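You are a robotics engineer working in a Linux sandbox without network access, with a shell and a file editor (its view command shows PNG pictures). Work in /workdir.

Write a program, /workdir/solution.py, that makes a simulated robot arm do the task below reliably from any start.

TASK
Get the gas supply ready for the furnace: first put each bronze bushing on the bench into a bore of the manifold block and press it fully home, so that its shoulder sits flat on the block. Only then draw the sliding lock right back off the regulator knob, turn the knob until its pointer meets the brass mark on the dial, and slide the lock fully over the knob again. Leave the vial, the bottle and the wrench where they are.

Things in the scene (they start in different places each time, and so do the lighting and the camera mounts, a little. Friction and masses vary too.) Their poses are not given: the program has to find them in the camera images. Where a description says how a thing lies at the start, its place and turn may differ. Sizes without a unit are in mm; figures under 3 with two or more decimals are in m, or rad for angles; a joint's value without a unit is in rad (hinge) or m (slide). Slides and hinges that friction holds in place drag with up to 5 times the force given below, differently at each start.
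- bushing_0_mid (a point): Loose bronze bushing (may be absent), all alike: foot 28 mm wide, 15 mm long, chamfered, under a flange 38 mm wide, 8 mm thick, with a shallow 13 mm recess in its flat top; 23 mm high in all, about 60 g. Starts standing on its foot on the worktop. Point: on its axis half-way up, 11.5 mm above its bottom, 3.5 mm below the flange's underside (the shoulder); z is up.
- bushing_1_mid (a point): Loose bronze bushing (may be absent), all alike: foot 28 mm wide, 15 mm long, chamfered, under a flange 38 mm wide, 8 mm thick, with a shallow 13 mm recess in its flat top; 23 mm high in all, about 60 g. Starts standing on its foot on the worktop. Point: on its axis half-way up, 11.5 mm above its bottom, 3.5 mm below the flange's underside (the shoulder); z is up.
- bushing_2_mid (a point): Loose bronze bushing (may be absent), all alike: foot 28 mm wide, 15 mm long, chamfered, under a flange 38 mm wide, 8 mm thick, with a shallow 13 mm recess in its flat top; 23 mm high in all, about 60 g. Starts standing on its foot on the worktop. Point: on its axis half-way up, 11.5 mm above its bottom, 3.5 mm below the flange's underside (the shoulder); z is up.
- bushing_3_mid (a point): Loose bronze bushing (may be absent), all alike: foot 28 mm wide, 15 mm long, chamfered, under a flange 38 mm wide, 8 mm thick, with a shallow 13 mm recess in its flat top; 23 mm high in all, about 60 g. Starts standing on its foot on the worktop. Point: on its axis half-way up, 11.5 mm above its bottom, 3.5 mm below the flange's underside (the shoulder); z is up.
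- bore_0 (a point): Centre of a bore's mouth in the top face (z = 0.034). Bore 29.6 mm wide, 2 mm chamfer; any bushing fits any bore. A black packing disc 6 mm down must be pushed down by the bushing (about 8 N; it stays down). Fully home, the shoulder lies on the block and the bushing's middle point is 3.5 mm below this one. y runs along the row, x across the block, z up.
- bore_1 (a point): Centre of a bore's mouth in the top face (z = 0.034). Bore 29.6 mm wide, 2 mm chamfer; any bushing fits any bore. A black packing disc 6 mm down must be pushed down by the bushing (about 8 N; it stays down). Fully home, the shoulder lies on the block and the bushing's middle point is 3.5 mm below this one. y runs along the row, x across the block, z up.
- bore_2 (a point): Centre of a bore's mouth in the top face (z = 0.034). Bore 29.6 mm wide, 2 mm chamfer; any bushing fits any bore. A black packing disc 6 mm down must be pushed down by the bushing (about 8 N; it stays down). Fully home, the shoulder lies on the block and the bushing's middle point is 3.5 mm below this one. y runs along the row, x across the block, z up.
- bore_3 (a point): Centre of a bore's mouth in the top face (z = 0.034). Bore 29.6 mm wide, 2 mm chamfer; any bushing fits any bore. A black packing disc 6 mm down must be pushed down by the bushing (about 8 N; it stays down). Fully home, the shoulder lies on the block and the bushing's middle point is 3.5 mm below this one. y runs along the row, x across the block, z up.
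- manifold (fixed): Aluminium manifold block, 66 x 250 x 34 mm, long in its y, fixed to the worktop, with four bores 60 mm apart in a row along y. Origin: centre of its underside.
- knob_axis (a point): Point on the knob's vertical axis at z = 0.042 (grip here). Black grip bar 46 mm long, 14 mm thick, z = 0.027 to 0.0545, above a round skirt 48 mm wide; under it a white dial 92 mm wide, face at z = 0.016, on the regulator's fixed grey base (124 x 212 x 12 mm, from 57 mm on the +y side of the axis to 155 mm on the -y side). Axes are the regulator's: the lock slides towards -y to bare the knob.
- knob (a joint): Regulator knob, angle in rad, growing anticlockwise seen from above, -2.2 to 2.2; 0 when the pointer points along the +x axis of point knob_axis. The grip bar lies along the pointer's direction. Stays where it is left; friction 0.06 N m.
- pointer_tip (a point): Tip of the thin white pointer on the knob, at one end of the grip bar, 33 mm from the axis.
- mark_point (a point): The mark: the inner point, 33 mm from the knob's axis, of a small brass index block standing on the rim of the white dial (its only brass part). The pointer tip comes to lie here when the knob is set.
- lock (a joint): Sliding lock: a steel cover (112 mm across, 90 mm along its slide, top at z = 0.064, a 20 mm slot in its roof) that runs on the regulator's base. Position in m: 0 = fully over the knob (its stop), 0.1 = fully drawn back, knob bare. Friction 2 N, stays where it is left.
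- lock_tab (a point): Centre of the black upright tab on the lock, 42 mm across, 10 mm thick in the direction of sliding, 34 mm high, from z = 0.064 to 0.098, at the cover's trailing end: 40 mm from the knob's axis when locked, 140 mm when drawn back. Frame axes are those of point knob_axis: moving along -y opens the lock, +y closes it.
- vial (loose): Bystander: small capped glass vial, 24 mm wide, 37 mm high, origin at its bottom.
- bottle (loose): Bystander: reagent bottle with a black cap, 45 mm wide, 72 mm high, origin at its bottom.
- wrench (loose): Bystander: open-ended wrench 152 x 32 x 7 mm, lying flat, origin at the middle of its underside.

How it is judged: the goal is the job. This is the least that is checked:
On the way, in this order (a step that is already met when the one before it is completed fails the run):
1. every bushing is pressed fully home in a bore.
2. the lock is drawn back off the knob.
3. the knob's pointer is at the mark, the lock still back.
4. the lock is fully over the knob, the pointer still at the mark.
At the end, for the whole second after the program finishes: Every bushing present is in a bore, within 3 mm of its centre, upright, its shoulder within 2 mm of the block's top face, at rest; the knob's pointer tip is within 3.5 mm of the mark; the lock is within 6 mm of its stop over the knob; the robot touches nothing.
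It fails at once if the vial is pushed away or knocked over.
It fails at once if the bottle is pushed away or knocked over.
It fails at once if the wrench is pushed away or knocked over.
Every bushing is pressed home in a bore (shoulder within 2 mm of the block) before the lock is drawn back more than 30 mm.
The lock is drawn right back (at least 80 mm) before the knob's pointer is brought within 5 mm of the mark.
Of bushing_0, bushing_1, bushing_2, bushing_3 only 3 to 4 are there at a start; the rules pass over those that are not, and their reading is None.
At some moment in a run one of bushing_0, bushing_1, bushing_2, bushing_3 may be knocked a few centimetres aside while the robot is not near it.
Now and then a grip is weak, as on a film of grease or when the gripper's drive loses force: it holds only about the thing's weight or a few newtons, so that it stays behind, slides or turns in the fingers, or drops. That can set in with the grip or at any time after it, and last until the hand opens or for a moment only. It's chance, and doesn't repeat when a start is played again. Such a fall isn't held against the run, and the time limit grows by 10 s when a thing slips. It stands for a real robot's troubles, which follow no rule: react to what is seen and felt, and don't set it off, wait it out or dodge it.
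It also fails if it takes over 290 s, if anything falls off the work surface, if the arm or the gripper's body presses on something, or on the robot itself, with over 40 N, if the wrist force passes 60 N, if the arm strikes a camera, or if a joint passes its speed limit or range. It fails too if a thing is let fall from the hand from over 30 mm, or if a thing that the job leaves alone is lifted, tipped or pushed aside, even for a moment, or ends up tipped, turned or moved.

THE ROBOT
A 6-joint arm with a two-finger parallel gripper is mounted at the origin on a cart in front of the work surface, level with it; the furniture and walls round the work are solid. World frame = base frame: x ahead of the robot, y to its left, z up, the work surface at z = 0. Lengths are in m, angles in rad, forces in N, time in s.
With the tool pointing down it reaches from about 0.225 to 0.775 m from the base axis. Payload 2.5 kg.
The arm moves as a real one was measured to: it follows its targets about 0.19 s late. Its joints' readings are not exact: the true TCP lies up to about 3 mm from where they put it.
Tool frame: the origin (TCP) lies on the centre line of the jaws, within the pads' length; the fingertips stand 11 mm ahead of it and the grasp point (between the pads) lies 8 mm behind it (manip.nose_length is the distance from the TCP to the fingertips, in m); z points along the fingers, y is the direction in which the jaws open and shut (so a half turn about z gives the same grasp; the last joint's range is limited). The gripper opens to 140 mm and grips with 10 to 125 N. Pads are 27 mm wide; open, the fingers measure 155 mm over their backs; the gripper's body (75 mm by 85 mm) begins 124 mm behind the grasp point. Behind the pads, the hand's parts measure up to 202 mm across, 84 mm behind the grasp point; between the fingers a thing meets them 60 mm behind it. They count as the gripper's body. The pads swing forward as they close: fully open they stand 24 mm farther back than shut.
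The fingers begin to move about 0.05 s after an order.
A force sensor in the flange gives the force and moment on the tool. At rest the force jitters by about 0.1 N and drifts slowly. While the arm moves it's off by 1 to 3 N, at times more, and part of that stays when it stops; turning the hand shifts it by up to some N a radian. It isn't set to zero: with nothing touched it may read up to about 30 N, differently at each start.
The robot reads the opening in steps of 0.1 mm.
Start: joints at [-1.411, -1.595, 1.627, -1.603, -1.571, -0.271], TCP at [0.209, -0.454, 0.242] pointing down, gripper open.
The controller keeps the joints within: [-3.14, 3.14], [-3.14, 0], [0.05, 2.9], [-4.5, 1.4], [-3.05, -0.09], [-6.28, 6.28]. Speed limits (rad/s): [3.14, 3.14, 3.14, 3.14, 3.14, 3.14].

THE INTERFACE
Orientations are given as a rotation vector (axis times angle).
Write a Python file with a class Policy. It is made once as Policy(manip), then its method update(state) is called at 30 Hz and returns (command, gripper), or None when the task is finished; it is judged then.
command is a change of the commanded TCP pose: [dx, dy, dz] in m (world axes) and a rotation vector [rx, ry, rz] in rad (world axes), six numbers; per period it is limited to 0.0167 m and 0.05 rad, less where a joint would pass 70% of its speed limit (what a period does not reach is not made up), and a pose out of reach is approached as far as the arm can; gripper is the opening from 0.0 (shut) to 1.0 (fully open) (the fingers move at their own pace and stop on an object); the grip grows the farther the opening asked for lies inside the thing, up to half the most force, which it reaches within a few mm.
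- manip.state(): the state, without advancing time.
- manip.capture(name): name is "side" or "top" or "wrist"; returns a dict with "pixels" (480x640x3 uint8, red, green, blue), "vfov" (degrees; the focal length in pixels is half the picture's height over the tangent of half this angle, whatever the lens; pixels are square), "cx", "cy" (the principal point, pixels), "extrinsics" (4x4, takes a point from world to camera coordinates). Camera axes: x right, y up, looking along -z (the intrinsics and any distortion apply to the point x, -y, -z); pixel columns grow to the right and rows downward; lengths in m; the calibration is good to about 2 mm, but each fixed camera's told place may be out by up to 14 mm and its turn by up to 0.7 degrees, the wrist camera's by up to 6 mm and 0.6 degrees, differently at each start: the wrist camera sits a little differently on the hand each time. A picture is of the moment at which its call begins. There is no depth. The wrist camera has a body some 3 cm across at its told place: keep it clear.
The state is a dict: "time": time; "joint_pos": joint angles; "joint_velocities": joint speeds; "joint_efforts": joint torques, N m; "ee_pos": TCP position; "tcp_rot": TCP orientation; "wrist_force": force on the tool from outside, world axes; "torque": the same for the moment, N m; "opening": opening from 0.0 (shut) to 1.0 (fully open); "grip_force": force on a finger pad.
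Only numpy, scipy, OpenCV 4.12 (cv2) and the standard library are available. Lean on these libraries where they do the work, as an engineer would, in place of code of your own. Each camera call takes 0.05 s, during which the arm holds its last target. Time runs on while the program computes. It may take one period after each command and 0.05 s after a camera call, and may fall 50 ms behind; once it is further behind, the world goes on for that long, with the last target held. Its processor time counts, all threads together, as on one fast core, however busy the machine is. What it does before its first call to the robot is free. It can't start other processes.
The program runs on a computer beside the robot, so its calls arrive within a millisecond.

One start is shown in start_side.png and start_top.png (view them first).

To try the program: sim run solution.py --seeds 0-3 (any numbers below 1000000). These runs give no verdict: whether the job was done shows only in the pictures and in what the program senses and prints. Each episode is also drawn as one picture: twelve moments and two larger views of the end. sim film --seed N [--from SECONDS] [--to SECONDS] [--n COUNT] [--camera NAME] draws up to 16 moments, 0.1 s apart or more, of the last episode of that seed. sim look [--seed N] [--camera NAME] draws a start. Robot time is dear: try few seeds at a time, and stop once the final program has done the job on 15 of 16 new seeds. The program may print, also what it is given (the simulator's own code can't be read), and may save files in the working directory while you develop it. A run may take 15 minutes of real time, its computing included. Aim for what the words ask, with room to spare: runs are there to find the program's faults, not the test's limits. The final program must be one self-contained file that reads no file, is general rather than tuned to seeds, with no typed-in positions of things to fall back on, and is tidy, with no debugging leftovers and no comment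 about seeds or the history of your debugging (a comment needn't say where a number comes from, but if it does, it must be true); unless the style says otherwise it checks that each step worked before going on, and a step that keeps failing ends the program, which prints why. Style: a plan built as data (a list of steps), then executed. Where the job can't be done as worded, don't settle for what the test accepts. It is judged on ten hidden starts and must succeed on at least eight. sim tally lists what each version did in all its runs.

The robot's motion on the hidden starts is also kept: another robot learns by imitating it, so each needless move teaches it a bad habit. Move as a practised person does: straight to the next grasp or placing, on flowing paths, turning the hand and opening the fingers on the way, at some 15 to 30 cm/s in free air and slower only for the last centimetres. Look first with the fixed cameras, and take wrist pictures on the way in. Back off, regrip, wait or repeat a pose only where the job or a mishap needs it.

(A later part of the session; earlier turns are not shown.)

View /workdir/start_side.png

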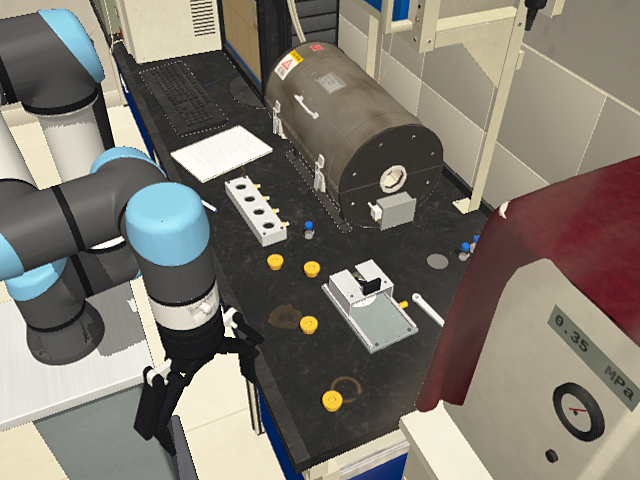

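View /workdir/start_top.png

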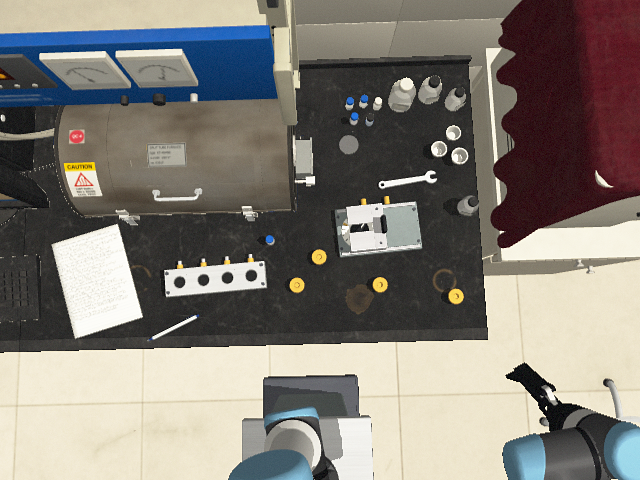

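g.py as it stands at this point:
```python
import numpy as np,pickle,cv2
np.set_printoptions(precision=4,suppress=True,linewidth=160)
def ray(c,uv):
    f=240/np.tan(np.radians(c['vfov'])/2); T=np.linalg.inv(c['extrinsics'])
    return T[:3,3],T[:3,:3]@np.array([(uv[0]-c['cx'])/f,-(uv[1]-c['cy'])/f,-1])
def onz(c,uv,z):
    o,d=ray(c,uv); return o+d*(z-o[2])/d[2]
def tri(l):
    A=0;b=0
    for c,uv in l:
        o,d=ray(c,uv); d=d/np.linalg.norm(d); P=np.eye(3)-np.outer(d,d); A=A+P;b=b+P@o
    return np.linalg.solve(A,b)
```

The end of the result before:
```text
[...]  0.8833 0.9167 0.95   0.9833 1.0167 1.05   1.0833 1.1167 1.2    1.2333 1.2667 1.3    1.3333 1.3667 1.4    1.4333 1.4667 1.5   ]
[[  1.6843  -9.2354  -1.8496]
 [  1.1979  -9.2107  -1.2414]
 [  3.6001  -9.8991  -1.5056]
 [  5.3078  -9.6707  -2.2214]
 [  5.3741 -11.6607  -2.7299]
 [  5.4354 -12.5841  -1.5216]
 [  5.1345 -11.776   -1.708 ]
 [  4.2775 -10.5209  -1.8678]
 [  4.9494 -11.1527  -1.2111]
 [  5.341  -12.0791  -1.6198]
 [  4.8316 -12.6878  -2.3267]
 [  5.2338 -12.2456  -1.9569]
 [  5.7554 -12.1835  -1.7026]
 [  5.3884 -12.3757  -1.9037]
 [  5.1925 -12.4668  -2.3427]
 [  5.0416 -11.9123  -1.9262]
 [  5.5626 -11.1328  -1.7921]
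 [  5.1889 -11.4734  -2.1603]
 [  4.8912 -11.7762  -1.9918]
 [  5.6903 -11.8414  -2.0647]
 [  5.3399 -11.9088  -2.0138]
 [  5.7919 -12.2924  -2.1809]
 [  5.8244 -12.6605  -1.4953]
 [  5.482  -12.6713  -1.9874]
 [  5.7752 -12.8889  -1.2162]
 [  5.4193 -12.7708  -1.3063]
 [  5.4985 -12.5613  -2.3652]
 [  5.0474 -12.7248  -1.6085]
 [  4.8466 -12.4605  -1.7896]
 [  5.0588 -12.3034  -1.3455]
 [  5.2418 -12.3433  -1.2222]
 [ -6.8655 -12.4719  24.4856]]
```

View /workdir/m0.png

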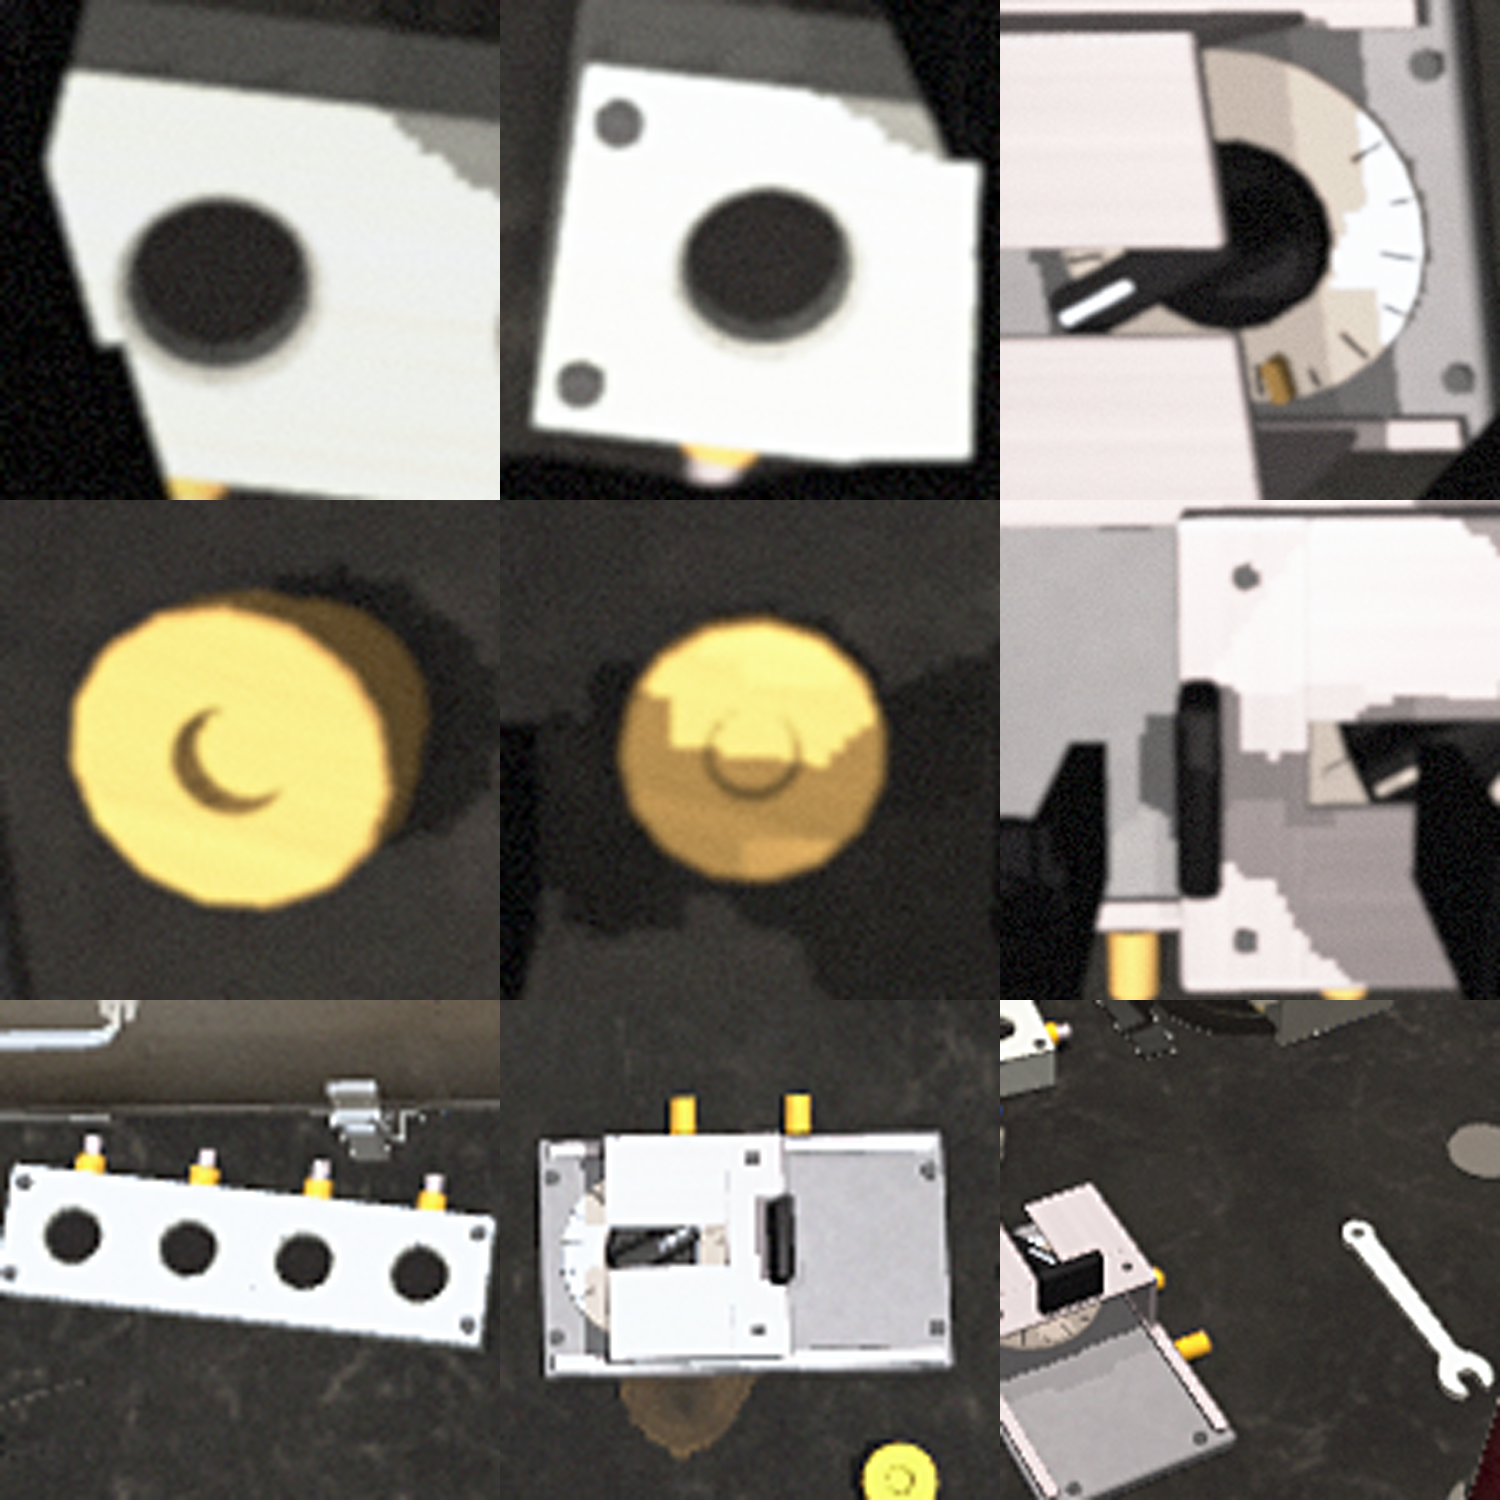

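```bash
cd /workdir; cat > v0.py <<'E'
from g import *
import time
from scipy.optimize import least_squares
log,pics=pickle.load(open('d/p1.pkl','rb'))
def proj(c,e,X):
    f=240/np.tan(np.radians(c['vfov'])/2); E=c['extrinsics']
    Y=(X@E[:3,:3].T+E[:3,3])@cv2.Rodrigues(e[3:6])[0].T+e[:3]
    return np.stack([c['cx']-f*Y[...,0]/Y[...,2],c['cy']+f*Y[...,1]/Y[...,2]],-1)
def match(img,pts,nrm,reach):
    gx=cv2.Sobel(img,-1,1,0,scale=1/8);gy=cv2.Sobel(img,-1,0,1,scale=1/8)
    s=np.arange(-reach,reach+1); S=np.stack(np.meshgrid(s,s),-1).reshape(-1,1,2)
    m=(pts+S).astype('f4')
    g=-(cv2.remap(gx,m,None,0)*nrm[:,0]+cv2.remap(gy,m,None,0)*nrm[:,1]).clip(None,0)
    sh=S[np.argmax((g/(g+20)).sum(1)),0].astype(float)
    t=np.arange(-2.5,2.6,.5)
    for it in range(2):
        m=(pts[:,None]+sh+nrm[:,None]*t[:,None]).astype('f4')
        g=-(cv2.remap(gx,m,None,1)*nrm[:,:1]+cv2.remap(gy,m,None,1)*nrm[:,1:])
        k=g.argmax(1); pk=g.max(1); w=(g-.6*pk[:,None]).clip(0); off=(w*t).sum(1)/(w.sum(1)+1e-9)
        ok=(pk>8)&(k>0)&(k<len(t)-1); A=np.c_[nrm,np.ones(len(nrm))]; W=ok*1.
        for j in range(4):
            H=A.T@(A*W[:,None])+np.diag([.01,.01,.2]); p=np.linalg.solve(H,A.T@(W*off)); r=off-A@p; W=ok/(1+(r/.4)**4)
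        sh+=p[:2]
    return sh,p[2],W.mean()
a=np.linspace(0,2*np.pi,48,endpoint=False); C=np.c_[np.cos(a),np.sin(a),0*a]
top=pics[0]
L=[onz(top,p,.023) for p in [(308,294),(398,312),(428,271)]]+[onz(top,p,.032) for p in [(191,230),(215,233),(238,235),(262,238)]]
obs=[]
for i,c in enumerate(pics):
    if c['name']=='side': continue
    im=c['pixels'].astype('f4')
    for j,X in enumerate(L):
        u=proj(c,np.zeros(6),X)
        if not(20<u[0]<620 and 20<u[1]<460): continue
        P=proj(c,np.zeros(6),X+C*(.0188 if j<3 else .0148)); n=P-u; n/=np.linalg.norm(n,axis=1)[:,None]
        sh,gr,q=match(im[...,0] if j<3 else im[...,1],P,n if j<3 else -n,18 if c['name']=='wrist' else 5)
        if q>.7: obs.append((i,j,u+sh,gr,q))
def res(x):
    r=[]
    for i,j,u,gr,q in obs:
        c=pics[i]; X=np.r_[x[12+2*j:14+2*j],.023] if j<3 else np.r_[x[18:20]+(j-4.5)*.06*np.array([np.sin(x[20]),-np.cos(x[20])]),.032]
        r+=list((proj(c,x[:6] if c['name']=='wrist' else x[6:12],X)-u)/.4)
    return np.r_[r,x[:12]/np.repeat([.0035,.006,.008,.007],3)]
x0=np.r_[np.zeros(12),np.ravel([l[:2] for l in L[:3]]),np.mean(L[3:],0)[:2],-.1]
r=least_squares(res,x0,x_scale=.01,loss='soft_l1'); print(r.x); print(np.sqrt(np.diag(np.linalg.inv(r.jac.T@r.jac))))
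for k,o in enumerate(obs): print(o[0],pics[o[0]]['tag'],o[1],o[2].round(0),round(o[3],2),round(o[4],2),(r.fun[2*k:2*k+2]*.4).round(2))
np.save('d/x1.npy',r.x)
E
python3 v0.py
```

```text
[ 0.0006  0.0027 -0.0006  0.004   0.0002 -0.0016  0.0007 -0.0012 -0.0115 -0.001  -0.0005 -0.009   0.4359 -0.0199  0.3886 -0.2462  0.4929 -0.3278  0.5951
  0.1908 -0.1275]
[0.0004 0.0004 0.0002 0.0009 0.0007 0.0007 0.0059 0.0062 0.002  0.0045 0.0041 0.0014 0.0002 0.0002 0.0002 0.0002 0.0002 0.0002 0.0003 0.0003 0.0019]
0  0 [308. 294.] -0.04 1.0 [0.01 0.06]
0  1 [398. 312.] -0.01 1.0 [ 0.02 -0.04]
0  2 [428. 270.] 0.0 1.0 [ 0.05 -0.03]
0  3 [191. 230.] 0.2 1.0 [0.02 0.01]
0  4 [214. 232.] 0.2 0.99 [-0.02  0.  ]
0  5 [237. 235.] 0.16 1.0 [-0.06 -0.04]
0  6 [260. 237.] 0.2 0.99 [-0.08 -0.02]
2 mv 1 [129. 314.] 0.55 0.98 [0.03 0.05]
2 mv 2 [ 62. 220.] 0.57 0.99 [ 0.   -0.11]
3 mv 2 [ 86. 238.] 0.55 0.98 [-0.   -0.09]
4 mv 2 [122. 253.] 0.51 0.97 [-0.06 -0.1 ]
5 mv 2 [144. 248.] 0.47 0.97 [-0.11 -0.03]
6 mv 0 [381. 389.] 0.35 0.82 [0.18 0.12]
6 mv 1 [257. 216.] 0.3 0.99 [-0.05  0.14]
6 mv 2 [126. 234.] 0.3 0.98 [-0.06  0.01]
7 mv 1 [191. 173.] 0.43 0.98 [0.01 0.09]
7 mv 2 [ 74. 240.] 0.35 0.97 [ 0.12 -0.02]
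8 mv 0 [359. 258.] 0.31 0.93 [0.2  0.21]
8 mv 1 [114. 170.] 0.38 0.97 [0.02 0.08]
8 mv 2 [ 23. 270.] 0.33 0.98 [ 0.21 -0.04]
9 b 0 [328. 238.] 0.37 0.95 [0.15 0.18]
9 b 1 [ 67. 184.] 0.35 0.96 [0.1  0.01]
10 b 0 [328. 237.] 0.47 0.97 [0.23 0.08]
11 b 0 [330. 258.] 0.25 0.89 [0.08 0.17]
12 mv 0 [323. 254.] 0.29 0.87 [-0.01  0.22]
13 mv 0 [275. 224.] 0.36 0.96 [-0.09  0.06]
14 mv 0 [212. 185.] 0.4 0.9 [-0.23 -0.02]
14 mv 6 [363. 363.] 0.59 0.99 [ 0.16 -0.02]
15 m 0 [177. 165.] 0.44 0.91 [-0.2  -0.07]
15 m 6 [326. 339.] 0.6 0.99 [ 0.26 -0.04]
16 m 3 [389. 360.] 0.34 0.75 [-0.32 -0.15]
16 m 4 [313. 351.] 0.38 0.98 [ 0.09 -0.09]
17 f 0 [169. 201.] 0.4 0.99 [0.02 0.13]
17 f 4 [352. 322.] 0.43 0.99 [0.27 0.02]
17 f 5 [309. 317.] 0.39 0.99 [0.39 0.  ]
18 f 0 [324. 162.] 0.18 1.0 [-0.04  0.  ]
18 f 1 [141. 123.] 0.44 0.99 [-0.07  0.06]
18 f 2 [ 87. 207.] 0.43 0.99 [0.1  0.09]
18 f 3 [547. 293.] 0.62 1.0 [-0.28  0.07]
18 f 4 [503. 287.] 0.57 1.0 [-0.13  0.09]
18 f 5 [459. 282.] 0.59 1.0 [-0.04  0.18]
19  2 [428. 270.] -0.02 1.0 [ 0.06 -0.02]
19  3 [191. 230.] 0.15 1.0 [0.01 0.03]
19  4 [214. 232.] 0.14 1.0 [-0.02 -0.01]
19  5 [237. 235.] 0.11 1.0 [-0.06 -0.04]
19  6 [260. 237.] -0.04 0.97 [0.05 0.09]
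21 k 0 [437. 163.] 0.18 0.99 [ 0.09 -0.18]
21 k 1 [210. 114.] 0.35 0.99 [-0.12 -0.11]
21 k 2 [138. 218.] 0.33 0.99 [-0.   -0.06]
21 k 5 [598. 311.] 0.56 0.99 [-0.31 -0.02]
21 k 6 [544. 304.] 0.57 0.99 [-0.15  0.02]
22 k 0 [511. 164.] 0.01 0.87 [ 0.06 -0.36]
22 k 1 [236. 104.] 0.32 0.96 [-0.07 -0.2 ]
22 k 2 [147. 231.] 0.32 0.96 [ 0.02 -0.17]
23 shut 0 [170. 257.] 0.49 0.94 [-0.05  0.01]
24 shut 0 [100. 304.] 0.34 0.89 [-0.22 -0.07]
```

```bash
cd /workdir; cat > v1.py <<'E'
exec(open('v0.py').read().split("top=pics[0]")[0])
x=np.load('d/x1.npy')
def err(c): return x[:6] if c['name']=='wrist' else x[6:12]
def rect(c,z,ctr,yaw,w=.16,h=.26,s=.0004):
    gx,gy=np.meshgrid(np.arange(-w/2,w/2,s),np.arange(.08,.08-h,-s)); R=np.array([[np.cos(yaw),-np.sin(yaw)],[np.sin(yaw),np.cos(yaw)]])
    P=np.stack([gx,gy],-1)@R.T+ctr; im=cv2.remap(c['pixels'],proj(c,err(c),np.dstack([P,gx*0+z])).astype('f4'),None,2)[...,::-1].copy()
    def px(a,b): return int((a+w/2)/s),int((.08-b)/s)
    if z<.02: cv2.rectangle(im,px(-.062,.057),px(.062,-.155),(0,0,255));cv2.circle(im,px(0,0),int(.046/s),(0,255,0))
    else: cv2.rectangle(im,px(-.056,.045-.02),px(.056,-.045-.02),(0,0,255));cv2.rectangle(im,px(-.021,-.055),px(.021,-.065),(0,255,0))
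    return im
ctr=np.array([.504,-.1205]);yaw=0.0
cv2.imwrite('m0.png',np.vstack([np.hstack([rect(pics[i],z,ctr,yaw) for i in (0,18,21,10,14)]) for z in (.012,.064)]))
# furnace
def ray2(c,uv,e):
    c=dict(c); D=np.eye(4); D[:3,:3]=cv2.Rodrigues(e[3:])[0]; D[:3,3]=e[:3]; c['extrinsics']=D@c['extrinsics']; return c,uv
cv2.imwrite('m1.png',np.vstack([cv2.resize(pics[0]['pixels'][60:260,40:340,::-1],None,fx=4,fy=4,interpolation=2),cv2.resize(pics[1]['pixels'][40:240,220:520,::-1],None,fx=4,fy=4,interpolation=2)]))
E
python3 v1.py
```

View /workdir/m0.png

View /workdir/m1.png

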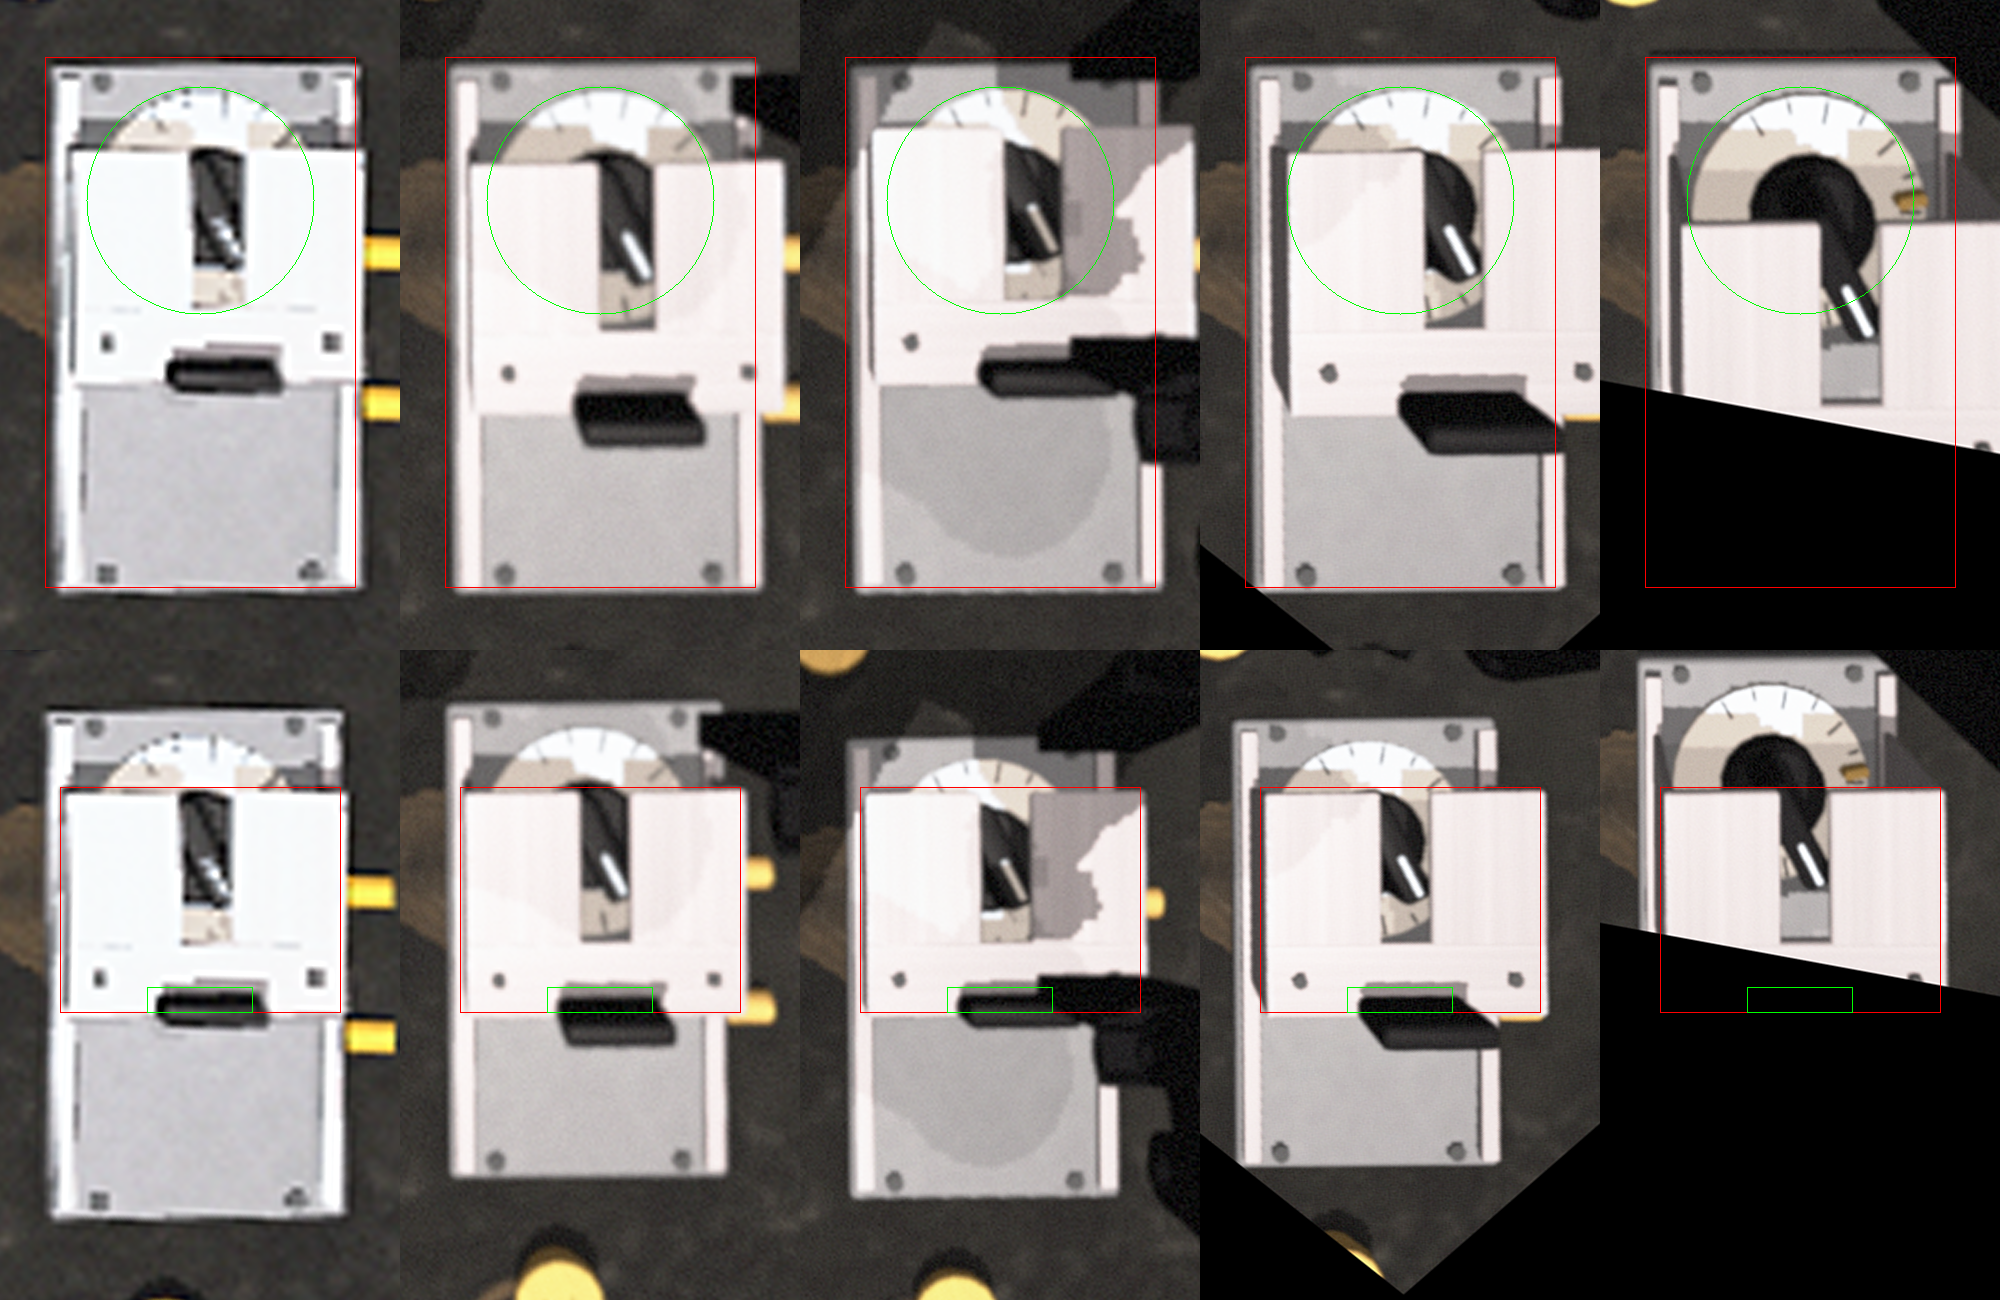

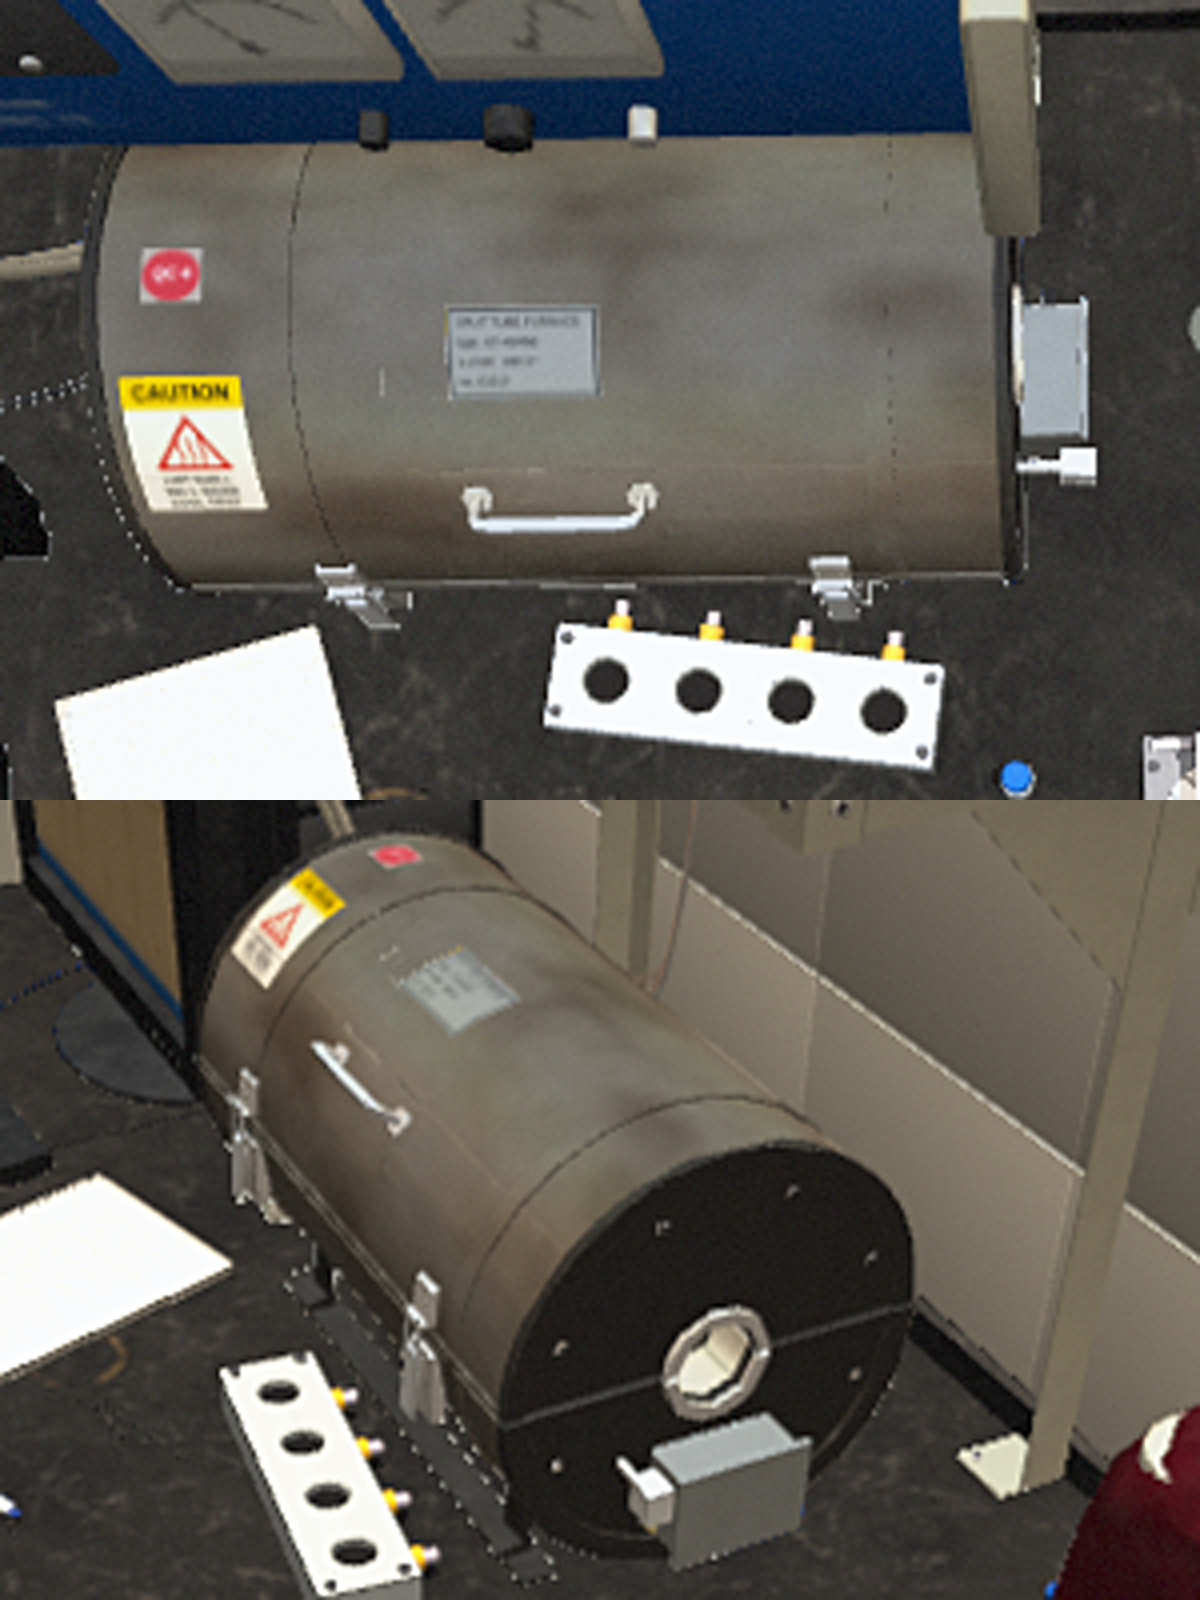

